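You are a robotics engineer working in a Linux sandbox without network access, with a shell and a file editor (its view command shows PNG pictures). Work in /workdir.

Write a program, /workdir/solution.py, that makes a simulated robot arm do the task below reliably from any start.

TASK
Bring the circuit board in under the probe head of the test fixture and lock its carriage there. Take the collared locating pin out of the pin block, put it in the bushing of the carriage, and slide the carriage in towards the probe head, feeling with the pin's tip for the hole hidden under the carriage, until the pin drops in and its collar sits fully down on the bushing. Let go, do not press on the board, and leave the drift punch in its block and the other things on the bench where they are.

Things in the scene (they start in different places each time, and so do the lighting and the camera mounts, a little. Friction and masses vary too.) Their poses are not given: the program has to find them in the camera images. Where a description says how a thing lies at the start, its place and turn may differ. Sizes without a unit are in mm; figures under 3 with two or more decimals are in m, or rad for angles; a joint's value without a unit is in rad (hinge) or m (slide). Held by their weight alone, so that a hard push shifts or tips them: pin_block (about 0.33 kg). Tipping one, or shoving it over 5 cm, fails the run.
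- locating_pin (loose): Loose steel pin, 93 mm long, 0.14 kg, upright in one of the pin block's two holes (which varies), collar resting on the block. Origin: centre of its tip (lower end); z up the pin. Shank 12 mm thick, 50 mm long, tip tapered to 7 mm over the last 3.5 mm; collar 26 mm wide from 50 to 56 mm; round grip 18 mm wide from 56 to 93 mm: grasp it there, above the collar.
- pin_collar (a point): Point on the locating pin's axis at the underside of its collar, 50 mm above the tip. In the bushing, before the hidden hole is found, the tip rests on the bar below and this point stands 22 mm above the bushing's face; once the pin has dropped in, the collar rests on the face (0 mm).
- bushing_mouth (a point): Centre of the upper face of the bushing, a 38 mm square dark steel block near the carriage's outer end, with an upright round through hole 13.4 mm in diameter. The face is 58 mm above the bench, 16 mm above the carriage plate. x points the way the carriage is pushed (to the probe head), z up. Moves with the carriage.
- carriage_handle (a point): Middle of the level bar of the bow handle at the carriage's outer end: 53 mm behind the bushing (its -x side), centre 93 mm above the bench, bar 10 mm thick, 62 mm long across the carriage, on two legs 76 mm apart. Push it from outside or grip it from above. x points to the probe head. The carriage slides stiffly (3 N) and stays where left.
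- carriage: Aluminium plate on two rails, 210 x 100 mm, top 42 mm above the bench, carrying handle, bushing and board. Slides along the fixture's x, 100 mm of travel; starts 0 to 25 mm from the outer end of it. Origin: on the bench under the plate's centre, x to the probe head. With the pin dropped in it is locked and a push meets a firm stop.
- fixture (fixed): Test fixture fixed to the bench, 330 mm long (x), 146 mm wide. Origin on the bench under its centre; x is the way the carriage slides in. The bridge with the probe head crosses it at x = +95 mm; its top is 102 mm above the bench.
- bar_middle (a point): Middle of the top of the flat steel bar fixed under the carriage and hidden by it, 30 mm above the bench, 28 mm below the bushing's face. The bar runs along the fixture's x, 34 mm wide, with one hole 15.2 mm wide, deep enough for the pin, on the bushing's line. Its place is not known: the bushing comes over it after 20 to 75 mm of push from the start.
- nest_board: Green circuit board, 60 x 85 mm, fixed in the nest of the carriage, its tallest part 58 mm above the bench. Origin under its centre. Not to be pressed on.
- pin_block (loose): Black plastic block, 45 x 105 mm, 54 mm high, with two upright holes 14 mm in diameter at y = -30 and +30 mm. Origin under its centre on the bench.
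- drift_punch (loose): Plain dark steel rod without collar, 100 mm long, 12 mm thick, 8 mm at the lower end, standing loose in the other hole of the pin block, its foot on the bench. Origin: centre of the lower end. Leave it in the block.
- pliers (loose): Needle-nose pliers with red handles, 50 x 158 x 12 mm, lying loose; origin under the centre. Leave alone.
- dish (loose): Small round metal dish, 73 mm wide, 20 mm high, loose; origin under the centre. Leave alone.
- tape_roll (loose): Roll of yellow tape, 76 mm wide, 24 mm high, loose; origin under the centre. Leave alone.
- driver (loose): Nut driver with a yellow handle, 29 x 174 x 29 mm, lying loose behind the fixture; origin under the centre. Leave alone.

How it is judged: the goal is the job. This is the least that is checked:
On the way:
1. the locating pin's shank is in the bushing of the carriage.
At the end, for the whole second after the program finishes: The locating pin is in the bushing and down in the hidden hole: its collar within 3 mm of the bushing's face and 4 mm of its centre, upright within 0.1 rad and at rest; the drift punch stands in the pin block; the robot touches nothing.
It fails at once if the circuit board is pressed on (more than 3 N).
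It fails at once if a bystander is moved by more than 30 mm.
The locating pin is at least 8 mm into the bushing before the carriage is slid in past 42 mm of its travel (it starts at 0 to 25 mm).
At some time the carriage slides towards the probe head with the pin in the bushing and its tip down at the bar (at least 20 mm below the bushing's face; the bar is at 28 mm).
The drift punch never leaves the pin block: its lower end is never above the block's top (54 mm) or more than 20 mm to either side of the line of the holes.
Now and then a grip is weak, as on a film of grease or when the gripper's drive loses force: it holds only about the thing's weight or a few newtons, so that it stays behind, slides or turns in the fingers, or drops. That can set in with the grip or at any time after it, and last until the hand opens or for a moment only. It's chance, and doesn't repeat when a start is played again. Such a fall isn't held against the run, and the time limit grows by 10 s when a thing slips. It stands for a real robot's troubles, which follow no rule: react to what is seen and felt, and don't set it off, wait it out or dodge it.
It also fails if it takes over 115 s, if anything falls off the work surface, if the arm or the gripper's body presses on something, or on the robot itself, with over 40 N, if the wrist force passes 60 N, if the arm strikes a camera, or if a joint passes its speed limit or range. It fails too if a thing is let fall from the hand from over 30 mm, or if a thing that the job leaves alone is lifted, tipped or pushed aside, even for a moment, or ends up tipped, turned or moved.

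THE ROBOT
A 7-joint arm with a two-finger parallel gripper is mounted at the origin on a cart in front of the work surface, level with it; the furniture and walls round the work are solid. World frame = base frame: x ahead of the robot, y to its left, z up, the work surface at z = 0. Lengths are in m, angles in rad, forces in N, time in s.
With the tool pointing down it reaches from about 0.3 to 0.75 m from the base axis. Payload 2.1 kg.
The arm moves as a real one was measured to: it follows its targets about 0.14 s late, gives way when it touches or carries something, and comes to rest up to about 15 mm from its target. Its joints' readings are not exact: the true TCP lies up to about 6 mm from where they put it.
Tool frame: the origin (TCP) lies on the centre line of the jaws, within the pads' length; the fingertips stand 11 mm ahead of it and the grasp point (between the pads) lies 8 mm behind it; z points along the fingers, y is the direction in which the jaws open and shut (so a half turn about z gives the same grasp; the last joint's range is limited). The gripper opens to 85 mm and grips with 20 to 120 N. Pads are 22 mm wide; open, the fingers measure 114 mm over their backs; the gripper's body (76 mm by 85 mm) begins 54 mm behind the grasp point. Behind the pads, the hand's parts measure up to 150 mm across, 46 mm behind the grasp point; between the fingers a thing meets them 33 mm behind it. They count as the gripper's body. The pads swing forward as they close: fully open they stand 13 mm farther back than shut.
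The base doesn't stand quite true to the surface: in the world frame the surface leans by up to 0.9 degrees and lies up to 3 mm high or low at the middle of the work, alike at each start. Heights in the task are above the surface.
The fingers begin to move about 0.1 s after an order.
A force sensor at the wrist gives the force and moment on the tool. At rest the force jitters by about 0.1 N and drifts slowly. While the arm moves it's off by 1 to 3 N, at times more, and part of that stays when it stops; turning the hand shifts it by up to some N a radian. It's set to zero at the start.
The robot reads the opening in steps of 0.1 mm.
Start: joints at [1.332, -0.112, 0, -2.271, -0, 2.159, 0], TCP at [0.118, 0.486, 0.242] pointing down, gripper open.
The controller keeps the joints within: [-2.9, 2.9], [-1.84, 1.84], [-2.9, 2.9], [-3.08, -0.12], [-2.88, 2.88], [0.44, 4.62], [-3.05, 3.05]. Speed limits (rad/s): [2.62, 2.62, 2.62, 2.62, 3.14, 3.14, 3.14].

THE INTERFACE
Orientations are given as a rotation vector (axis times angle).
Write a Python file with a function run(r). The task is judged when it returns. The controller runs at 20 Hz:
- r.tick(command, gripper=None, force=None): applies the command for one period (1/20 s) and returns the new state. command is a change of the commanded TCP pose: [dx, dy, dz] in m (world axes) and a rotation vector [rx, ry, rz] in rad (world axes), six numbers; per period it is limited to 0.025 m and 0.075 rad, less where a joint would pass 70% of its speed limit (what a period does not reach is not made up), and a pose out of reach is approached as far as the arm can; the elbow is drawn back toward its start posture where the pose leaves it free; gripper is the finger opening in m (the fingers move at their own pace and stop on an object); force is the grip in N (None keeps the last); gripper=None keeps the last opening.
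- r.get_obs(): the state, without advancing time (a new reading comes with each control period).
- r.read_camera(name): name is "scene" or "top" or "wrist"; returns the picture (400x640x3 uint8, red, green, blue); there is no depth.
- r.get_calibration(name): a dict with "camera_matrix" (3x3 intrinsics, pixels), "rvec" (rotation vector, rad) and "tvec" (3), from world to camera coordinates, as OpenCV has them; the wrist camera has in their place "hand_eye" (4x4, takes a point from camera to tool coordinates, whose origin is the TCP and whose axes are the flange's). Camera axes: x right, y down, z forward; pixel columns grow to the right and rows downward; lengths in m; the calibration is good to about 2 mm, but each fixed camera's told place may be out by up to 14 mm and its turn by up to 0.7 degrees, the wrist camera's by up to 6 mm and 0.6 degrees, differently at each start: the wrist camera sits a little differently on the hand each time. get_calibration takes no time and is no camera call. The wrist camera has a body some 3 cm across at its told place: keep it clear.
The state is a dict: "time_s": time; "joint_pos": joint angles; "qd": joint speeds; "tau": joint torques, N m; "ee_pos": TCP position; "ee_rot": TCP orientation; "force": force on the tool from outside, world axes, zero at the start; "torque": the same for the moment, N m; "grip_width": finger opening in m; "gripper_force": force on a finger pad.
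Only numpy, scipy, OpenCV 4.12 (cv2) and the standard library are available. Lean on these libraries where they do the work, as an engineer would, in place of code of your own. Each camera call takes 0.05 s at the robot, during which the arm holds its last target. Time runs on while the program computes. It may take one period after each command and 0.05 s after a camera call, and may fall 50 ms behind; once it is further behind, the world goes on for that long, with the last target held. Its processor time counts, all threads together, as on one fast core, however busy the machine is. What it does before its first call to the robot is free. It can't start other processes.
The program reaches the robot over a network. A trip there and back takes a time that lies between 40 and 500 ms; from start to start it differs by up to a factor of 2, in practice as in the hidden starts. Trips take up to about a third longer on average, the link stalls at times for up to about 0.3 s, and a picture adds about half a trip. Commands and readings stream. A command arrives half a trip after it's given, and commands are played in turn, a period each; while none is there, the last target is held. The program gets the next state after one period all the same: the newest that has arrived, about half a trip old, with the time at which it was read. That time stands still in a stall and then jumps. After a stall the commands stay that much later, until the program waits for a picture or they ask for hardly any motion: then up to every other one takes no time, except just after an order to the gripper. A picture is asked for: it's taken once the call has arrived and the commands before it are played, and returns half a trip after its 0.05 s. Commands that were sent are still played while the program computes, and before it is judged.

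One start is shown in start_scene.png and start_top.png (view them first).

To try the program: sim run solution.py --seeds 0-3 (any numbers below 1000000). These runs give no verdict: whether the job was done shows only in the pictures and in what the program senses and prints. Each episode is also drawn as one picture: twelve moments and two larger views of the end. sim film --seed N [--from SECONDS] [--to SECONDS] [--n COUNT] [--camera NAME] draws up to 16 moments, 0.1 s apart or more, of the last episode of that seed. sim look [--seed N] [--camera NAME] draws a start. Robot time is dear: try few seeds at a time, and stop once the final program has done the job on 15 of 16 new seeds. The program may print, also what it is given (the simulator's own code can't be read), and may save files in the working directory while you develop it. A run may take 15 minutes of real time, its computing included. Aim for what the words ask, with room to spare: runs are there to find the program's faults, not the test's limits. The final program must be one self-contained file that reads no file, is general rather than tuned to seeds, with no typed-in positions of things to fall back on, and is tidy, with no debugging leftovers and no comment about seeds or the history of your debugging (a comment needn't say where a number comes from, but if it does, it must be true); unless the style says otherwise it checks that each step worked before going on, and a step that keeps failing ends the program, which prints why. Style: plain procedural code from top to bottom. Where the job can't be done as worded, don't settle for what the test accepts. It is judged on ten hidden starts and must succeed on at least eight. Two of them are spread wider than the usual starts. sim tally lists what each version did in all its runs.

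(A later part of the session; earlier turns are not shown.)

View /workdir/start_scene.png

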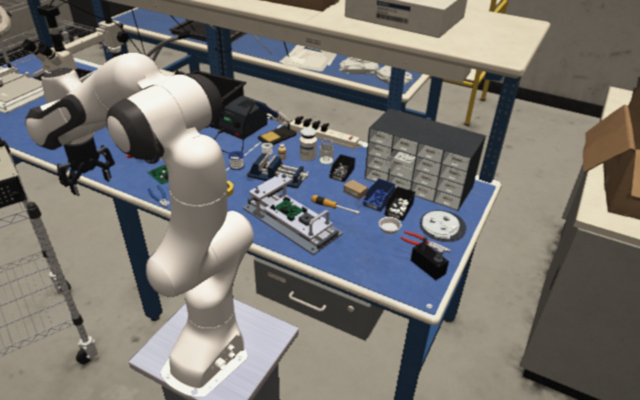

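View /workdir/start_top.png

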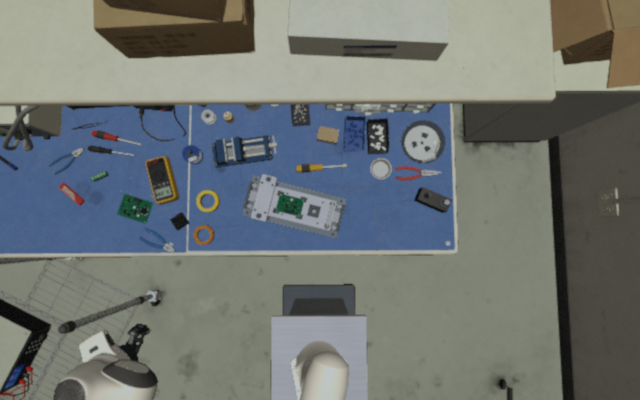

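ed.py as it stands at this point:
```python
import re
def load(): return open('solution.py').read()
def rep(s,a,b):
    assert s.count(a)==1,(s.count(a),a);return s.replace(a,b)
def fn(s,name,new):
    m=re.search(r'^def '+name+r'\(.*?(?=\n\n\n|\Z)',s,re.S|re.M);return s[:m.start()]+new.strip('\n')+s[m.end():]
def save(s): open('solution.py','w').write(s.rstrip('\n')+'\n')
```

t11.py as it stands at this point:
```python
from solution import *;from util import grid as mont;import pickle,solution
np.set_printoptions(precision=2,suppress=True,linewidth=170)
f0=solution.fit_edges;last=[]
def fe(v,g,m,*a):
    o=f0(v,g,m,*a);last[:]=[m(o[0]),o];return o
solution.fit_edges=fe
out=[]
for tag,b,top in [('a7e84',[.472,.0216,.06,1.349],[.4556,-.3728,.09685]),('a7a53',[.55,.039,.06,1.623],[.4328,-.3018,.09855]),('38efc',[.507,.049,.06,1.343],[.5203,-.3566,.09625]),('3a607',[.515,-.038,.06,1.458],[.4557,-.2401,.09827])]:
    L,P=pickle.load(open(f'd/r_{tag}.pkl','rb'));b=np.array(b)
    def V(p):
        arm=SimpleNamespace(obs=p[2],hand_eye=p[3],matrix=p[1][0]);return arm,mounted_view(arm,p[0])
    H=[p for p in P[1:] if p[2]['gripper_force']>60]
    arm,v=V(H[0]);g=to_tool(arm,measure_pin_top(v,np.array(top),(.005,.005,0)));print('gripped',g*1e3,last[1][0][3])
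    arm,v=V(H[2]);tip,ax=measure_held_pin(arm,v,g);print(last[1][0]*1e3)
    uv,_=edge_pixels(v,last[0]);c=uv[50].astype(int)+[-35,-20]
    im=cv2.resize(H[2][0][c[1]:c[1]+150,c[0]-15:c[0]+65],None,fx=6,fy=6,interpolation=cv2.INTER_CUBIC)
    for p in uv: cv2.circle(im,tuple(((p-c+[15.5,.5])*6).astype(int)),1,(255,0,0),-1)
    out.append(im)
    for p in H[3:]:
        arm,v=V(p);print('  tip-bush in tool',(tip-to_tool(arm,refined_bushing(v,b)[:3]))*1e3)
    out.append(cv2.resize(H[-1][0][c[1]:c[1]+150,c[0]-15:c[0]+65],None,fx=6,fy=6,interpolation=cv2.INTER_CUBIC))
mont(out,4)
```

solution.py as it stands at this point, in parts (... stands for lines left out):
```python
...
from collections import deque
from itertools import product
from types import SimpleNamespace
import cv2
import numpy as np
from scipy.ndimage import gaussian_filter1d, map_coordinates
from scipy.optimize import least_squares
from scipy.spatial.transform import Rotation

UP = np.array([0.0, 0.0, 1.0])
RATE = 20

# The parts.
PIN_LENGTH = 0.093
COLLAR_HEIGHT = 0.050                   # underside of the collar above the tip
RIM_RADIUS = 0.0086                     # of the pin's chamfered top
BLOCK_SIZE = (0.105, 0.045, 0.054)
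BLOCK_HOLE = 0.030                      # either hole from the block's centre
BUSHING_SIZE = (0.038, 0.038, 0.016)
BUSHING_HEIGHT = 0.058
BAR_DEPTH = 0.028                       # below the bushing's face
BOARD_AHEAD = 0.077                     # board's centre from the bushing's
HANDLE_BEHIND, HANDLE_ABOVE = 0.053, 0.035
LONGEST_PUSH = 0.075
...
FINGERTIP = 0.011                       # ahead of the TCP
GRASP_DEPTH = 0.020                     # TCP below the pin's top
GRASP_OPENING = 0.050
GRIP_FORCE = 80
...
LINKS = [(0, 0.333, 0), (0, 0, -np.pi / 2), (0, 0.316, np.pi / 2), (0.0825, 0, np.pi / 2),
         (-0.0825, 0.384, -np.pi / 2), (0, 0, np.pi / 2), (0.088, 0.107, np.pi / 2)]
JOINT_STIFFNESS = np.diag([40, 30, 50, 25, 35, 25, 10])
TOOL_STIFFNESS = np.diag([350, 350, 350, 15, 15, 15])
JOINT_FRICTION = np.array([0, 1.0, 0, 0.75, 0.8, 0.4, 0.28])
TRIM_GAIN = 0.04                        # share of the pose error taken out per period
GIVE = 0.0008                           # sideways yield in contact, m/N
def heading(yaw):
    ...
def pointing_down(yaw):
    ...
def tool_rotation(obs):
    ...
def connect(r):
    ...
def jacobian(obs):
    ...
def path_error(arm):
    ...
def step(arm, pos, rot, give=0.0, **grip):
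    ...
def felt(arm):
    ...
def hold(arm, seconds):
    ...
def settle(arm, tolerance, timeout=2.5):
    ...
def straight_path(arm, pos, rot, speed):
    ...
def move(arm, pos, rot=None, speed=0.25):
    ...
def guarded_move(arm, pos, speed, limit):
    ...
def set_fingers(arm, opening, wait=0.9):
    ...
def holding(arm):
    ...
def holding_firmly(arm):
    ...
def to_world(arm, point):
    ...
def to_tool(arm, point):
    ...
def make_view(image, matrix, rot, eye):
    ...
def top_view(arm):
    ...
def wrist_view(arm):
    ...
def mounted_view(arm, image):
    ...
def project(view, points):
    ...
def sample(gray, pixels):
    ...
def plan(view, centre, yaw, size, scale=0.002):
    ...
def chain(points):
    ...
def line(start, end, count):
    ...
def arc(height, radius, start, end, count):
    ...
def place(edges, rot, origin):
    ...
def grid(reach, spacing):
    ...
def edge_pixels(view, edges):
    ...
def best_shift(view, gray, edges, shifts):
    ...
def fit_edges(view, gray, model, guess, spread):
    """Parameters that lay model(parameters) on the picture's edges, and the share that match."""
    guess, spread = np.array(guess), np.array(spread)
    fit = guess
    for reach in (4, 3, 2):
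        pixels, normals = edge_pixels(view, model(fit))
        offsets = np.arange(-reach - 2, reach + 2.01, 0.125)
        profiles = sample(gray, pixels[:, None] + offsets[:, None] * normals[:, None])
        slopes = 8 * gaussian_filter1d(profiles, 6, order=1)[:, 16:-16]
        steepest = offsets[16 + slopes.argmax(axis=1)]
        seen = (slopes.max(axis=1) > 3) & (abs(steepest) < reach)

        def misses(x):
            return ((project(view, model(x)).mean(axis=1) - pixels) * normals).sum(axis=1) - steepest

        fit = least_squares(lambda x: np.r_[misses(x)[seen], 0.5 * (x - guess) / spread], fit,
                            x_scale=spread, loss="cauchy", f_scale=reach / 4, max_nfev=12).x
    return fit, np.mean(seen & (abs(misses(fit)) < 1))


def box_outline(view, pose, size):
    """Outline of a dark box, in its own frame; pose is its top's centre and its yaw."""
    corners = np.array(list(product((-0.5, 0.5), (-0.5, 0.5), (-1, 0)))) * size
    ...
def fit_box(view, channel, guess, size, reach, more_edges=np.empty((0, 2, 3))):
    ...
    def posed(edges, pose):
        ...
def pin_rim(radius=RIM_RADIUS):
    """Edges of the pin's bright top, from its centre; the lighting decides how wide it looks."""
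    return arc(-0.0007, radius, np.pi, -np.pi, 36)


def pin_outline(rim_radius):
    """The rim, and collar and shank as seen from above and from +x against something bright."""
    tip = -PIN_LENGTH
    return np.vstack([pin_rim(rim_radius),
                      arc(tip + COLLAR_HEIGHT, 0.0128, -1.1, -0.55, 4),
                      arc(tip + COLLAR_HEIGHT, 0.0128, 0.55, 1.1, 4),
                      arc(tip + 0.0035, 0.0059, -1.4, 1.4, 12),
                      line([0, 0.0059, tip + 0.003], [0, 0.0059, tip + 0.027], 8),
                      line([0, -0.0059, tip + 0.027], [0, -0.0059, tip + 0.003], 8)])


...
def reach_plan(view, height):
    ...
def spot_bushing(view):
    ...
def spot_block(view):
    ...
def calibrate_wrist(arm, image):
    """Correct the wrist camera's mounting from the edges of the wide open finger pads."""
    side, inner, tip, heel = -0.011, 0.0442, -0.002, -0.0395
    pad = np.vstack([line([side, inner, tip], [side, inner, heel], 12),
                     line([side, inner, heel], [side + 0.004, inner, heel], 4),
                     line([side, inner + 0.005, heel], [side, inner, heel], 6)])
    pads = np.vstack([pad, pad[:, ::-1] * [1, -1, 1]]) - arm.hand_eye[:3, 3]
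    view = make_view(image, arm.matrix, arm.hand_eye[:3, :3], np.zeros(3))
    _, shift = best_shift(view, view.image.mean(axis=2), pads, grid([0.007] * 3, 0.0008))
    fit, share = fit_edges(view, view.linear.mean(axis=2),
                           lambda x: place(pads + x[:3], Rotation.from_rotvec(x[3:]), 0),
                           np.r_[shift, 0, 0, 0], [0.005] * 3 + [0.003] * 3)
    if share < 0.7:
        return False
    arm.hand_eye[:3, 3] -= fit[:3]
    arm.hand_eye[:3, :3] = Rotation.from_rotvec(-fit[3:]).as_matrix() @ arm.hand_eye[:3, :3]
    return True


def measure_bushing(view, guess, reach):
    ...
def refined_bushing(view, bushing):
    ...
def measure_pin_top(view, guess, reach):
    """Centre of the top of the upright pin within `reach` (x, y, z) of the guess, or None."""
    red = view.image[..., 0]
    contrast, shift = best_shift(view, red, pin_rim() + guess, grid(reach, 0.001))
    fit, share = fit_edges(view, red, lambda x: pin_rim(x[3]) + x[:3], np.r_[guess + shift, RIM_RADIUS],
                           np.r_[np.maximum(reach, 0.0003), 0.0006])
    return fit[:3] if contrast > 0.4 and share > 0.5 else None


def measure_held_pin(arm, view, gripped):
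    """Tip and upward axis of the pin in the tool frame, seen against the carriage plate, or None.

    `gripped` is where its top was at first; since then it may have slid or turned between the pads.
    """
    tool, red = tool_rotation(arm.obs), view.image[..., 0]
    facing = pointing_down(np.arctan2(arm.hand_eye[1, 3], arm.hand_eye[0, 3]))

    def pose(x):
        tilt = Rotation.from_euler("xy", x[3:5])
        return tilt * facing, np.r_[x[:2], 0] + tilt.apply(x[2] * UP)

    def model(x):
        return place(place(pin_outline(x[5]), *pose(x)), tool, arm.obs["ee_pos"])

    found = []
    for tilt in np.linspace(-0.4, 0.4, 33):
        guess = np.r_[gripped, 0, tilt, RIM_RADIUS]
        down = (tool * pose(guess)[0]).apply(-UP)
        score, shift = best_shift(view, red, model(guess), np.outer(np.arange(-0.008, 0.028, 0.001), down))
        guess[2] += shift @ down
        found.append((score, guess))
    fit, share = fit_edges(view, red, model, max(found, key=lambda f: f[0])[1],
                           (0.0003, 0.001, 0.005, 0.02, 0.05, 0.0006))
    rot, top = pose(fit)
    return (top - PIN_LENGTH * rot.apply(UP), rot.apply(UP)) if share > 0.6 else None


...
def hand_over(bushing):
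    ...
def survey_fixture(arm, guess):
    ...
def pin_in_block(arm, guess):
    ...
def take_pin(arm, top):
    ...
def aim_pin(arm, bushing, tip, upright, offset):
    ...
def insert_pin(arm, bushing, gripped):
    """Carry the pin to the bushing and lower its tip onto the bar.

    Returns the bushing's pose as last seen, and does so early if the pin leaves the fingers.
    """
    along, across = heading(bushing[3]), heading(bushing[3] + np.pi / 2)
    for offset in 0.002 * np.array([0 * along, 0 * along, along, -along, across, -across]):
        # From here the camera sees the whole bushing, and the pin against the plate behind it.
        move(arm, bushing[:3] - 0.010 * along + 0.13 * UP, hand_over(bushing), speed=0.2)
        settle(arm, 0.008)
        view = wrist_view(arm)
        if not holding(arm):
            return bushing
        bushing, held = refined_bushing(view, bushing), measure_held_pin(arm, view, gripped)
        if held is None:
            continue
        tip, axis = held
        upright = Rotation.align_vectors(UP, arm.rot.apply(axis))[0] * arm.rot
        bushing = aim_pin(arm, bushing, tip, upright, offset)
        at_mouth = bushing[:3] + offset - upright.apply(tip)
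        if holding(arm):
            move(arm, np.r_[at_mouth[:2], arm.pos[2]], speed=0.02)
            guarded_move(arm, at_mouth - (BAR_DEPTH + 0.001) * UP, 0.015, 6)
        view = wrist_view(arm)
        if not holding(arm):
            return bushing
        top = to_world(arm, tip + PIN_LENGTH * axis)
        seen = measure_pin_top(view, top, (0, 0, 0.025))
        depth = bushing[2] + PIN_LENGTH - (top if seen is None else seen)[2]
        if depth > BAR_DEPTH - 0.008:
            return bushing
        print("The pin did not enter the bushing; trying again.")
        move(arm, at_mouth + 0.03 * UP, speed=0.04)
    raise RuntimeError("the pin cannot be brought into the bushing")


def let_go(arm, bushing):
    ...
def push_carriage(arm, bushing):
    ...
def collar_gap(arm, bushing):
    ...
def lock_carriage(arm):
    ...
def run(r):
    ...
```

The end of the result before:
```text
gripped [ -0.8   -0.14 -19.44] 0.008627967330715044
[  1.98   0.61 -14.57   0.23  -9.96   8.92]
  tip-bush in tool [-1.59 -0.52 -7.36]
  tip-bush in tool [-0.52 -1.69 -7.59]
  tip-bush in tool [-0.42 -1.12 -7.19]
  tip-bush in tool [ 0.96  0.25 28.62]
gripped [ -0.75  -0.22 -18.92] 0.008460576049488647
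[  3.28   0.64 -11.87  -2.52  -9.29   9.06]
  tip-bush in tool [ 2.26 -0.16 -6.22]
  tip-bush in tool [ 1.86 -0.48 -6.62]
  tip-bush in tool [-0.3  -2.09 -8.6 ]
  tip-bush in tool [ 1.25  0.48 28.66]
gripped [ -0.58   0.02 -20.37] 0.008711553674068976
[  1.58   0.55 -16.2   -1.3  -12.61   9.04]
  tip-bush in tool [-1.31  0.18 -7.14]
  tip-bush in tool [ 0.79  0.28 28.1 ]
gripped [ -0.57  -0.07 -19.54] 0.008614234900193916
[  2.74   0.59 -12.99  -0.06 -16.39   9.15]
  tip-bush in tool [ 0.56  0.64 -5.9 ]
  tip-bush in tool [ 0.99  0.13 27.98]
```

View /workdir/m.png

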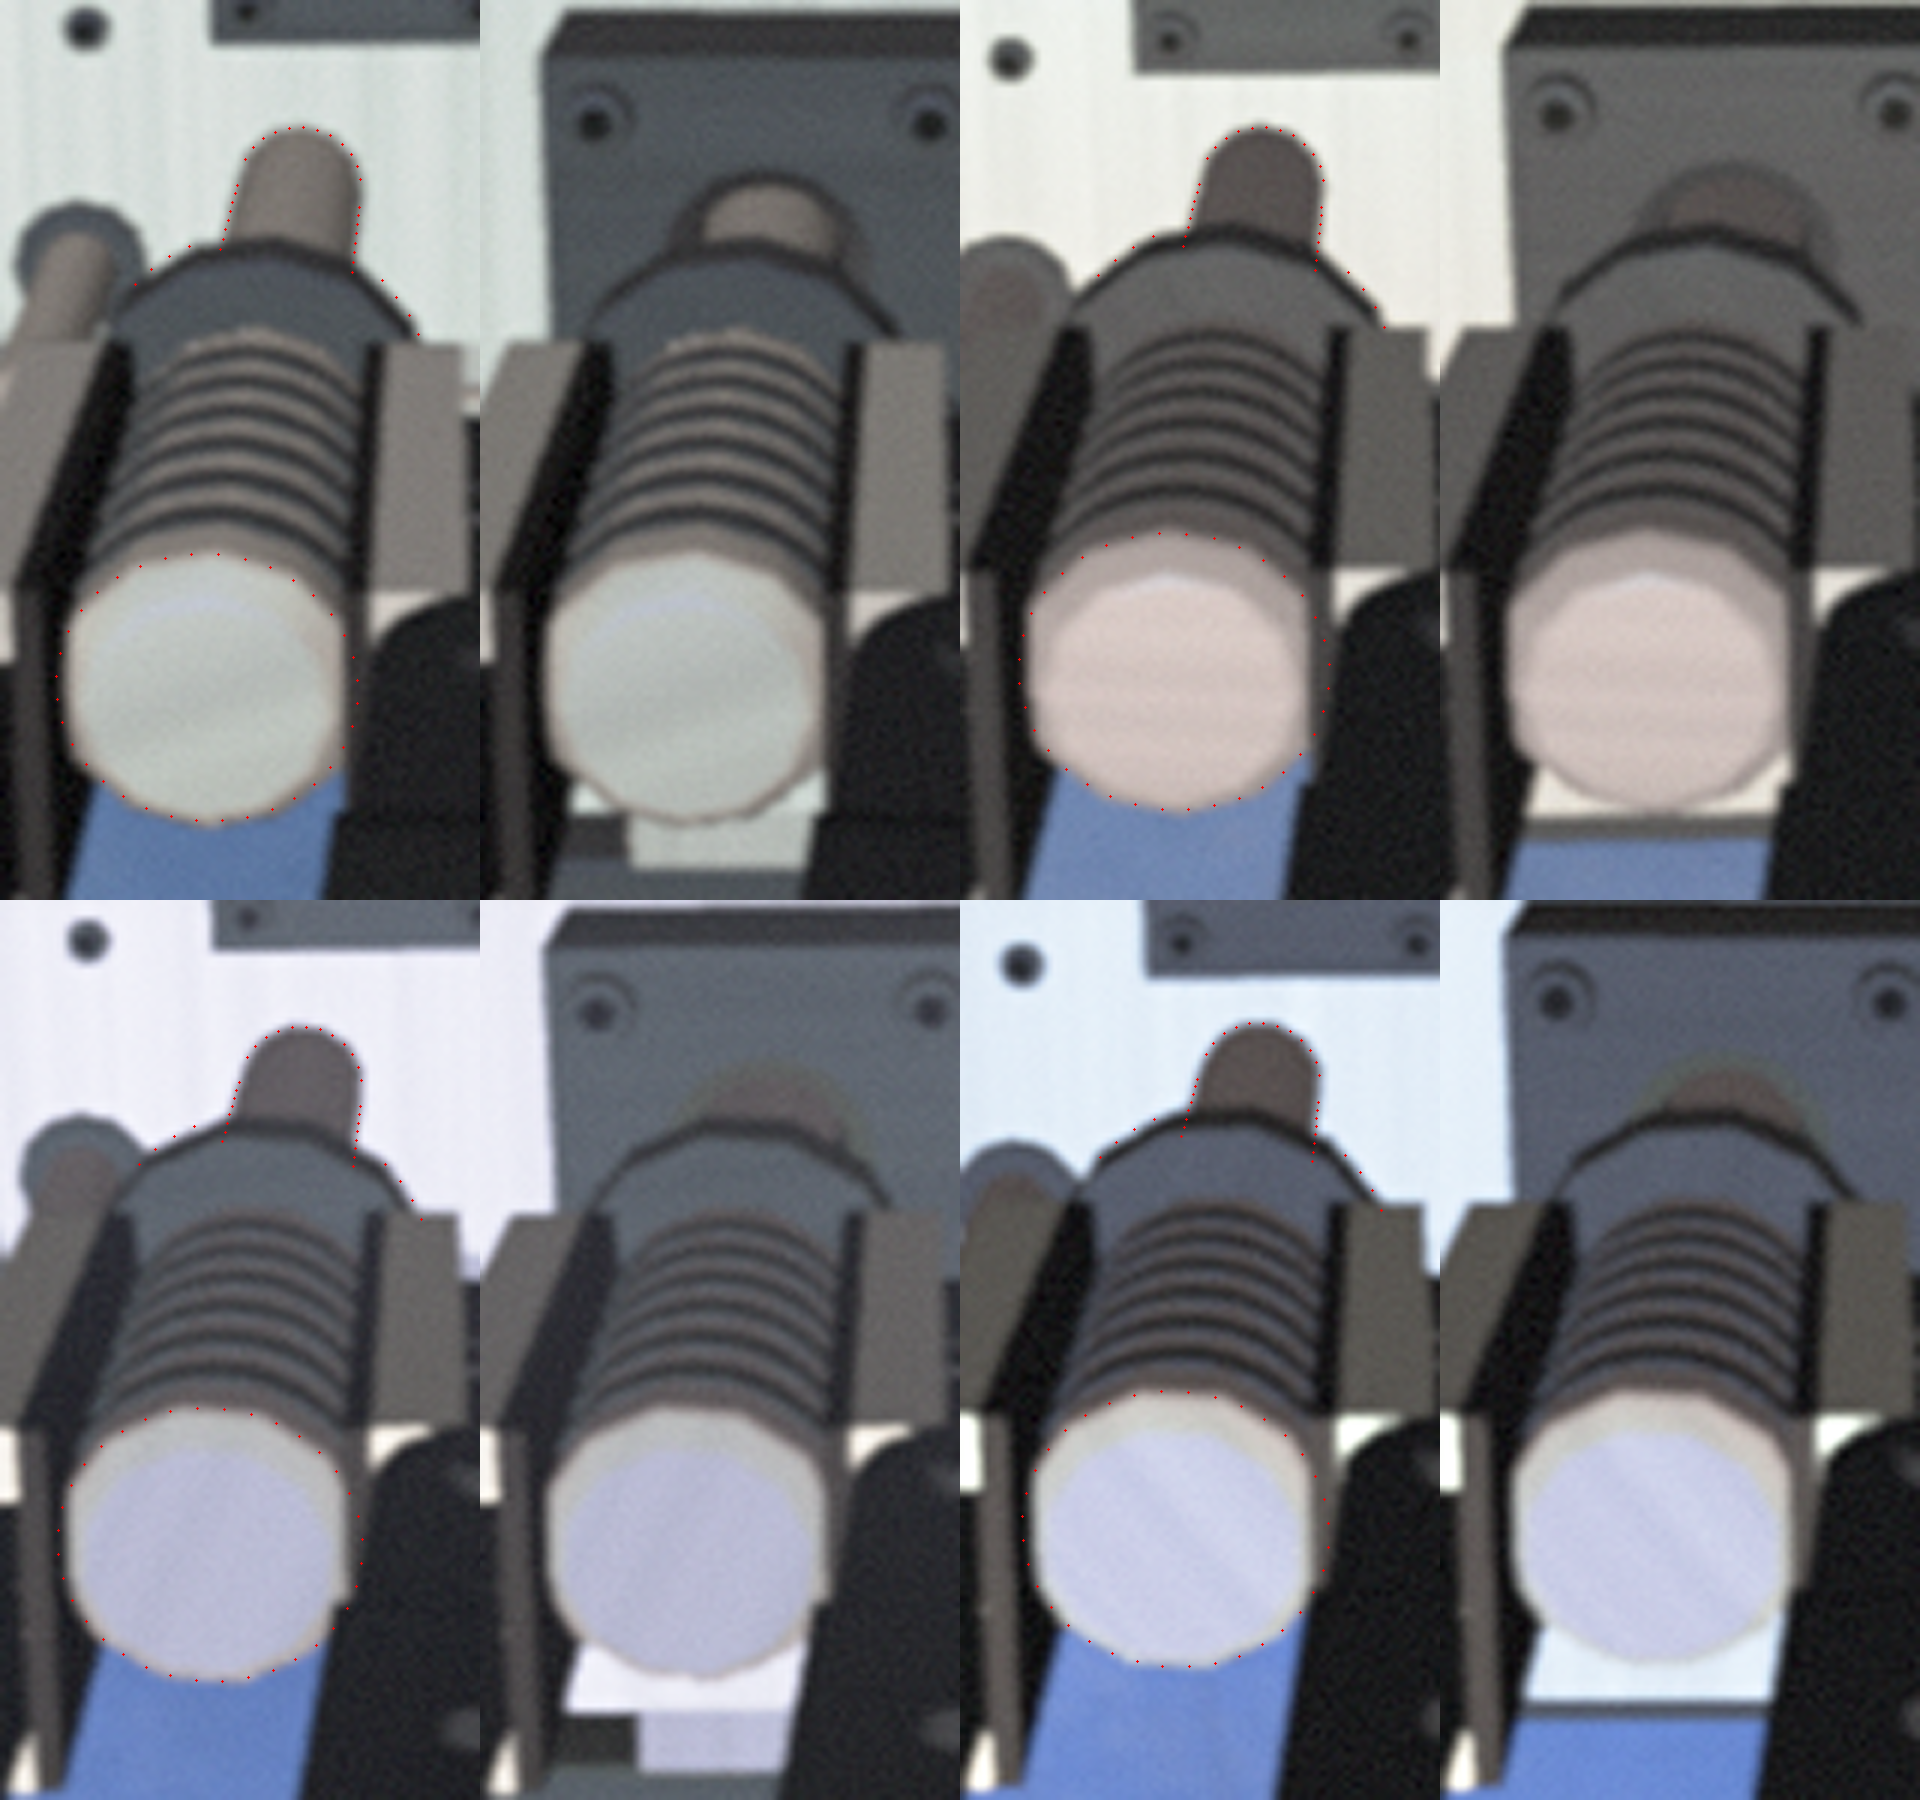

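```bash
cd /workdir; python3 - <<'E'
from ed import *
s=load()
s=rep(s,'''        fit = least_squares(lambda x: np.r_[misses(x)[seen], 0.5 * (x - guess) / spread], fit,
                            x_scale=spread, loss="cauchy", f_scale=reach / 4, max_nfev=12).x
''','''        def residuals(x):
            cap = reach / 3
            return np.r_[cap * np.arctan(misses(x)[seen] / cap), 0.5 * (x - guess) / spread]

        fit = least_squares(residuals, fit, x_scale=spread, max_nfev=12).x
''')
s=rep(s,'''"""Parameters that lay model(parameters) on the picture's edges, and the share that match."""''','''"""Parameters that lay model(parameters) on the picture's edges, and the share that match.

    `spread` says how far each parameter is likely to lie from the guess.
    """''')
s=rep(s,"arc(-0.0007,","arc(-0.0015,");s=rep(s,"RIM_RADIUS = 0.0086","RIM_RADIUS = 0.0088")
s=s.replace("tip + COLLAR_HEIGHT, 0.0128","tip + COLLAR_HEIGHT + 0.001, 0.0125").replace("0.0059","0.0057")
s=rep(s,"np.maximum(reach, 0.0003)","np.maximum(reach, 0.0001)");s=rep(s,"(0.0003, 0.001, 0.005,","(0.0001, 0.001, 0.005,")
s=rep(s,"-0.002, -0.0395","-0.0035, -0.041")
s=fn(s,'aim_pin','@@').replace('@@\n\n\n','')
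s=rep(s,'''        bushing = aim_pin(arm, bushing, tip, upright, offset)
        at_mouth = bushing[:3] + offset - upright.apply(tip)
        if holding(arm):
            move(arm, np.r_[at_mouth[:2], arm.pos[2]], speed=0.02)
            guarded_move(arm, at_mouth - (BAR_DEPTH + 0.001) * UP, 0.015, 6)
''','''        move(arm, bushing[:3] + 0.016 * UP - upright.apply(tip), upright, speed=0.05)
        settle(arm, 0.003)
        bushing = refined_bushing(wrist_view(arm), bushing)
        at_mouth = bushing[:3] + offset - upright.apply(tip)
        move(arm, at_mouth + 0.004 * UP, speed=0.012)
        settle(arm, 0.001)
        if holding(arm):
            guarded_move(arm, at_mouth - BAR_DEPTH * UP, 0.015, 6)
''')
save(s)
E
python3 t11.py; cat solution.py devtail.py > dev.py; sim run dev.py --seeds 6-13 > o.txt; grep -vE 'spot_|measure_bush|calibrate|drawn' o.txt
```

```text
gripped [ -0.32  -0.06 -19.44] 0.008692849583132836
[ -0.33   0.17 -19.31  -1.26  -2.61   8.59]
  tip-bush in tool [ -3.31  -0.84 -12.08]
  tip-bush in tool [ -2.24  -2.01 -12.33]
  tip-bush in tool [ -2.14  -1.45 -11.93]
  tip-bush in tool [-0.76 -0.07 23.89]
gripped [ -0.29  -0.13 -18.93] 0.008527060479663066
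[ -0.27  -0.07 -19.19  -6.08   7.16   8.49]
  tip-bush in tool [ -0.01  -0.62 -13.54]
  tip-bush in tool [ -0.42  -0.94 -13.96]
  tip-bush in tool [ -2.57  -2.56 -15.92]
  tip-bush in tool [-1.02  0.02 21.34]
gripped [ -0.15   0.12 -20.37] 0.008782116441801083
[ -0.16   0.18 -20.23  -1.74  -8.54   8.78]
  tip-bush in tool [ -2.72  -0.16 -11.18]
  tip-bush in tool [-0.62 -0.06 24.04]
gripped [ -0.15  -0.01 -19.54] 0.008686695845736227
[ -0.14   0.05 -19.43  -2.37  -4.67   8.69]
  tip-bush in tool [ -1.35   0.27 -12.35]
  tip-bush in tool [-0.91 -0.25 21.56]
seed 6: ran (60.89 s, 1.13 s of it while the program computed)
  peaks (forces smoothed over 0.04 s; joint_speed as a share of its limit): {'wrist_N': 13.98, 'joint_speed': 0.18}
  printed:
    tag 1f394
     10.6 measure_pin_top [ 458.3  -304.1    99.47] c0.99 s1.00
     14.2 measure_pin_top [ 458.42 -303.39   99.47] c1.00 s1.00
     16.8 guarded_move False dF [-0.68 -0.84 -0.64] [0.66 0.47 0.61] err [-1.57 -1.09 -0.98] w 50.0 g 0
     17.8 measure_pin_top [ 459.23 -303.63   99.47] c0.97 s0.81
     20.1 guarded_move False dF [-0.28 -0.39 -0.7 ] [0.43 0.67 0.44] err [ 1.04 -0.05 -5.42] w 15.8 g 78
     20.1 measure_pin_top [ 459.55 -303.88  119.89] c0.98 s0.78
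     25.4 measure_held_pin [ 0.35  0.46 71.89] [   3.66   -4.84 -999.98] c0.95 s0.86
     33.6 guarded_move False dF [-0.47 -0.35 -0.42] [0.35 0.53 0.63] err [-0.1 -0.   1. ] w 15.8 g 78
     33.6 measure_pin_top [499.56   5.08 126.58] c0.68 s0.56
     37.6 measure_pin_top [499.98   5.05 126.79] c0.98 s1.00
     41.2 guarded_move False dF [-1.11 -0.09 -0.75] [0.25 1.16 1.14] err [-1.   -0.02 -1.06] w 20.0 g 0
     48.6 guarded_move True dF [ -0.29 -13.85  -0.59] [2.24 0.42 2.71] err [ -1.57 -56.91   1.21] w 20.0 g 4
     57.7 guarded_move True dF [-1.94 -0.67 -0.68] [0.55 0.71 7.3 ] err [ 1.76 -0.43 12.11] w 0.0 g 4
    By touch the collar stands 0.1 mm above the bushing.
    The carriage is locked.
seed 7: ran (60.51 s, 1.17 s of it while the program computed)
  peaks (forces smoothed over 0.04 s; joint_speed as a share of its limit): {'wrist_N': 14.04, 'joint_speed': 0.16}
  printed:
    tag 6fdd2
      9.9 measure_pin_top [ 483.76 -365.25   98.66] c0.96 s1.00
     13.3 measure_pin_top [ 483.79 -365.71   98.66] c0.97 s1.00
     15.8 guarded_move False dF [-0.61 -0.28 -0.28] [0.46 0.74 1.38] err [-0.71  0.1   0.  ] w 50.0 g 0
     16.6 measure_pin_top [ 484.56 -366.63   98.66] c0.87 s0.78
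    The grip does not hold; gripping again.
     18.8 measure_pin_top [ 484.02 -366.67   98.66] c0.96 s0.75
     20.9 guarded_move False dF [-0.34 -1.29 -7.03] [0.82 0.12 0.32] err [-0.15  0.19 -3.63] w 15.7 g 78
     20.9 measure_pin_top [ 483.22 -366.49  116.83] c0.94 s0.75
     25.7 measure_held_pin [ 0.58 -0.12 73.51] [    2.43     1.45 -1000.  ] c0.93 s0.83
     32.6 guarded_move False dF [-0.15 -0.47 -0.35] [0.54 0.47 0.54] err [-0.   -0.    0.71] w 15.7 g 78
     32.6 measure_pin_top None c0.80 s0.47
     36.1 measure_pin_top [491.77 -23.   126.26] c0.95 s1.00
     39.5 guarded_move False dF [-0.21 -0.63 -0.01] [1.1  0.7  1.38] err [-1.77  0.37 -1.54] w 20.0 g 0
     49.1 guarded_move True dF [ -1.04 -14.4   -1.97] [3.35 0.59 0.97] err [ -3.14 -31.86   0.37] w 20.0 g 5
     57.5 guarded_move True dF [-1.76 -0.75 -0.78] [0.83 0.58 7.9 ] err [ 1.93 -0.42 12.38] w 0.0 g 3
    By touch the collar stands 0.4 mm above the bushing.
    The carriage is locked.
seed 8: ran (57.38 s, 1.14 s of it while the program computed)
  peaks (forces smoothed over 0.04 s; joint_speed as a share of its limit): {'wrist_N': 13.79, 'joint_speed': 0.17}
  printed:
    tag 70849
     10.2 measure_pin_top [ 443.92 -289.31   98.93] c0.99 s1.00
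     13.7 measure_pin_top [ 443.78 -289.43   98.93] c0.99 s1.00
     16.2 guarded_move False dF [-0.33 -1.15 -0.69] [0.72 0.45 0.99] err [-1.38 -0.2  -1.2 ] w 50.0 g 0
     17.0 measure_pin_top [ 445.29 -289.66   98.93] c0.96 s0.78
     19.2 guarded_move False dF [-0.5  -0.14 -0.56] [0.28 0.69 0.63] err [ 1.82 -0.13 -2.62] w 15.8 g 78
     19.2 measure_pin_top [ 444.63 -290.7   117.89] c0.96 s0.78
     24.2 measure_held_pin [ 1.    0.33 73.05] [   2.77   -2.98 -999.99] c0.94 s0.85
     31.6 guarded_move False dF [-0.32 -0.58 -0.35] [0.46 0.2  0.38] err [-0.29 -0.16  0.3 ] w 15.8 g 78
     31.6 measure_pin_top [489.65  64.76 127.27] c0.79 s0.56
     35.1 measure_pin_top [489.87  64.68 126.86] c0.98 s1.00
     38.6 guarded_move False dF [-0.32 -0.47 -0.72] [0.92 1.01 0.81] err [-1.74  0.42 -1.64] w 20.0 g 0
     45.7 guarded_move True dF [ -0.68 -13.38  -0.93] [3.48 0.2  0.37] err [ 11.61 -60.56   0.41] w 20.0 g 4
     54.4 guarded_move True dF [-1.65 -0.74 -0.7 ] [0.59 0.7  7.56] err [ 2.27  0.02 12.32] w 0.0 g 3
    By touch the collar stands 0.3 mm above the bushing.
    The carriage is locked.
seed 9: ran (59.58 s, 1.17 s of it while the program computed)
  peaks (forces smoothed over 0.04 s; joint_speed as a share of its limit): {'wrist_N': 13.19, 'joint_speed': 0.23}
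  printed:
    tag c6fcc
     10.1 measure_pin_top [ 593.08 -390.01   98.01] c0.95 s1.00
     13.5 measure_pin_top [ 592.9  -390.61   98.01] c0.96 s1.00
     15.9 guarded_move False dF [-0.52 -0.41 -0.43] [0.63 0.66 0.82] err [-0.06 -0.36  0.15] w 50.0 g 0
     16.7 measure_pin_top [ 592.94 -391.78   98.01] c0.92 s0.78
     18.9 guarded_move False dF [-0.97 -0.47 -2.34] [0.4  0.7  1.58] err [ 0.17 -0.47 -2.1 ] w 15.7 g 78
     18.9 measure_pin_top [ 592.68 -391.44  117.24] c0.72 s0.58
     24.4 measure_held_pin [-0.13  0.38 73.6 ] [  10.01   -4.73 -999.94] c0.95 s0.83
     31.9 guarded_move False dF [-0.55 -0.37 -0.21] [0.43 1.25 1.23] err [ 0.21 -0.22  0.48] w 15.7 g 78
     31.9 measure_pin_top [529.74  83.48 128.25] c0.68 s0.56
     35.5 measure_pin_top [530.05  83.08 127.1 ] c0.93 s1.00
     38.9 guarded_move False dF [-0.9  -0.63 -0.42] [0.08 0.82 0.97] err [-1.82  0.24 -1.24] w 20.0 g 0
     47.6 guarded_move True dF [ -0.65 -12.89  -0.92] [3.97 0.3  0.47] err [  8.71 -41.55   0.45] w 20.0 g 5
     56.3 guarded_move True dF [-1.8  -0.83 -0.72] [0.54 0.47 7.57] err [ 1.64 -0.14 12.07] w 0.0 g 3
    By touch the collar stands 0.1 mm above the bushing.
    The carriage is locked.
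seed 10: ran (56.38 s, 1.07 s of it while the program computed)
  peaks (forces smoothed over 0.04 s; joint_speed as a share of its limit): {'wrist_N': 13.03, 'joint_speed': 0.23}
  printed:
    tag 0521f
     10.4 measure_pin_top [ 440.9  -376.11   99.12] c0.91 s1.00
     12.8 measure_pin_top [ 441.48 -376.36   99.12] c0.92 s1.00
     15.1 guarded_move False dF [-0.63 -0.8  -0.7 ] [0.39 0.61 0.39] err [0.18 2.   0.35] w 50.0 g 0
     16.5 measure_pin_top [ 442.23 -376.65   99.12] c0.79 s0.72
     18.8 guarded_move False dF [-0.49 -0.6  -3.71] [0.1  0.45 0.48] err [ 0.94  0.36 -2.85] w 15.7 g 78
     18.8 measure_pin_top [ 442.34 -375.53  117.12] c0.78 s0.81
     23.5 measure_held_pin [ 0.08  0.63 73.86] [  -3.45   -7.82 -999.96] c0.86 s0.85
     30.8 guarded_move False dF [-0.66 -0.32 -0.49] [0.45 0.46 0.4 ] err [-0.3   0.05  0.59] w 15.7 g 78
     30.8 measure_pin_top [452.98 -57.58 127.  ] c0.58 s0.53
     34.5 measure_pin_top [453.51 -57.67 126.68] c0.84 s1.00
     38.1 guarded_move False dF [-1.03 -0.3  -1.41] [1.08 0.87 0.1 ] err [-2.35 -0.54 -1.59] w 20.0 g 0
     45.2 guarded_move True dF [ -1.46 -13.22  -1.11] [0.78 0.39 0.43] err [ -9.77 -59.83   0.49] w 20.0 g 3
     53.3 guarded_move True dF [-2.04 -0.52 -0.28] [0.57 0.45 8.34] err [ 1.93  0.31 12.13] w 0.0 g 3
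    By touch the collar stands 0.1 mm above the bushing.
    The carriage is locked.
seed 11: ran (59.23 s, 1.09 s of it while the program computed)
  peaks (forces smoothed over 0.04 s; joint_speed as a share of its limit): {'wrist_N': 13.35, 'joint_speed': 0.4}
  printed:
    tag 0b393
     10.3 measure_pin_top [ 429.65 -209.6    97.8 ] c0.99 s1.00
     12.6 measure_pin_top [ 428.54 -209.03   97.8 ] c0.99 s0.92
     15.0 guarded_move False dF [-0.46 -0.93 -0.33] [0.58 0.98 0.66] err [-0.57  0.28 -1.53] w 50.0 g 0
     15.8 measure_pin_top [ 429.49 -209.72   97.8 ] c0.95 s0.78
     18.2 guarded_move False dF [-0.38 -0.84 -0.66] [0.72 0.12 0.45] err [ 2.67  1.01 -2.79] w 15.9 g 78
     18.2 measure_pin_top [ 429.83 -209.28  117.9 ] c0.96 s0.81
     22.6 measure_held_pin [ 0.29  0.04 72.34] [  13.      1.14 -999.91] c0.91 s0.86
     30.2 guarded_move False dF [-0.51 -0.54 -0.3 ] [0.61 0.33 0.68] err [-0.33  0.14 -0.17] w 15.9 g 78
     30.2 measure_pin_top [502.55 -51.15 125.7 ] c0.83 s0.61
     34.0 measure_pin_top [503.76 -50.03 126.05] c0.93 s0.72
     37.5 guarded_move False dF [-0.58 -1.48 -0.21] [0.41 0.01 1.28] err [-1.22  0.53 -1.47] w 20.0 g 0
     47.5 guarded_move True dF [ -2.5  -13.32  -2.51] [2.85 0.42 2.32] err [ -5.63 -26.53   0.61] w 20.0 g 5
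     56.0 guarded_move True dF [-2.47 -0.54 -0.31] [0.25 0.49 8.44] err [ 1.22 -0.6  12.25] w 0.0 g 4
    By touch the collar stands 0.2 mm above the bushing.
    The carriage is locked.
seed 12: ran (61.6 s, 1.15 s of it while the program computed)
  peaks (forces smoothed over 0.04 s; joint_speed as a share of its limit): {'wrist_N': 14.28, 'joint_speed': 0.28}
  printed:
    tag c31dd
     10.9 measure_pin_top [ 567.55 -376.45   97.68] c0.99 s1.00
     13.6 measure_pin_top [ 568.28 -377.18   97.68] c0.99 s1.00
     16.1 guarded_move False dF [-0.77 -0.53 -0.45] [0.11 0.85 0.8 ] err [-1.7   0.62 -1.09] w 50.0 g 0
     17.3 measure_pin_top [ 568.27 -376.3    97.68] c0.92 s0.75
    The grip does not hold; gripping again.
     19.6 measure_pin_top [ 569.26 -375.92   97.68] c0.91 s0.75
     21.9 guarded_move False dF [-0.68 -0.81 -3.38] [0.27 0.56 0.06] err [ 0.44 -0.33 -3.05] w 15.8 g 78
     21.9 measure_pin_top [ 568.46 -375.31  115.93] c0.89 s0.75
     27.9 measure_held_pin [-2.63  0.99 73.78] [   7.59  -10.59 -999.92] c0.87 s0.83
     35.4 guarded_move False dF [-0.52 -0.72 -0.44] [0.45 0.22 0.69] err [-0.04  0.08  0.58] w 15.8 g 78
     35.4 measure_pin_top [449.48 -31.92 127.01] c0.55 s0.53
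     39.1 measure_pin_top [450.81 -30.7  126.71] c0.97 s1.00
     42.7 guarded_move False dF [-0.57 -0.49 -0.39] [0.86 0.62 1.35] err [-1.71 -0.89 -1.35] w 20.0 g 0
     50.6 guarded_move True dF [ -1.73 -13.78  -1.27] [2.97 0.53 2.22] err [ -7.79 -52.58   0.94] w 20.0 g 4
     58.5 guarded_move True dF [-2.55 -0.32 -0.24] [0.55 0.81 8.81] err [ 1.73  1.44 12.13] w 0.0 g 4
    By touch the collar stands 0.1 mm above the bushing.
    The carriage is locked.
seed 13: ran (61.54 s, 1.13 s of it while the program computed)
  peaks (forces smoothed over 0.04 s; joint_speed as a share of its limit): {'wrist_N': 12.82, 'joint_speed': 0.38}
  printed:
    tag 4e7f0
      9.7 measure_pin_top [ 491.64 -266.16   99.66] c0.99 s1.00
     12.0 measure_pin_top [ 490.77 -266.14   99.66] c0.99 s1.00
     14.4 guarded_move False dF [-0.55 -0.72 -0.35] [0.74 0.26 0.72] err [-2.01  0.23  2.53] w 50.0 g 0
     15.6 measure_pin_top [ 491.33 -266.93   99.66] c0.87 s0.72
    The grip does not hold; gripping again.
     18.1 measure_pin_top [ 491.86 -267.     99.66] c0.94 s0.78
     20.4 guarded_move False dF [-0.3  -0.84 -4.89] [0.55 0.54 1.2 ] err [ 0.86  0.23 -3.38] w 15.7 g 78
     20.4 measure_pin_top [ 491.78 -266.63  118.02] c0.94 s0.78
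     24.6 measure_held_pin [ 0.04 -0.09 73.69] [  11.03    0.91 -999.94] c0.96 s0.86
     32.5 guarded_move False dF [-0.76 -0.44 -0.38] [0.41 0.3  0.8 ] err [-0.21 -0.6   0.6 ] w 15.7 g 78
     32.5 measure_pin_top [525.88 -77.28 126.76] c0.83 s0.56
     36.2 measure_pin_top [526.56 -77.74 126.11] c0.95 s1.00
     39.7 guarded_move False dF [-0.48 -0.47 -0.25] [0.81 0.91 1.76] err [-1.57  0.71 -1.56] w 20.0 g 0
     49.8 guarded_move True dF [ -0.17 -13.13  -0.92] [2.45 0.34 0.9 ] err [ -1.13 -25.69   0.75] w 20.0 g 5
     58.4 guarded_move True dF [-1.67 -0.75 -0.42] [0.72 0.35 7.59] err [ 1.71 -0.6  12.16] w 0.0 g 4
    By touch the collar stands 0.2 mm above the bushing.
    The carriage is locked.
8 run
```

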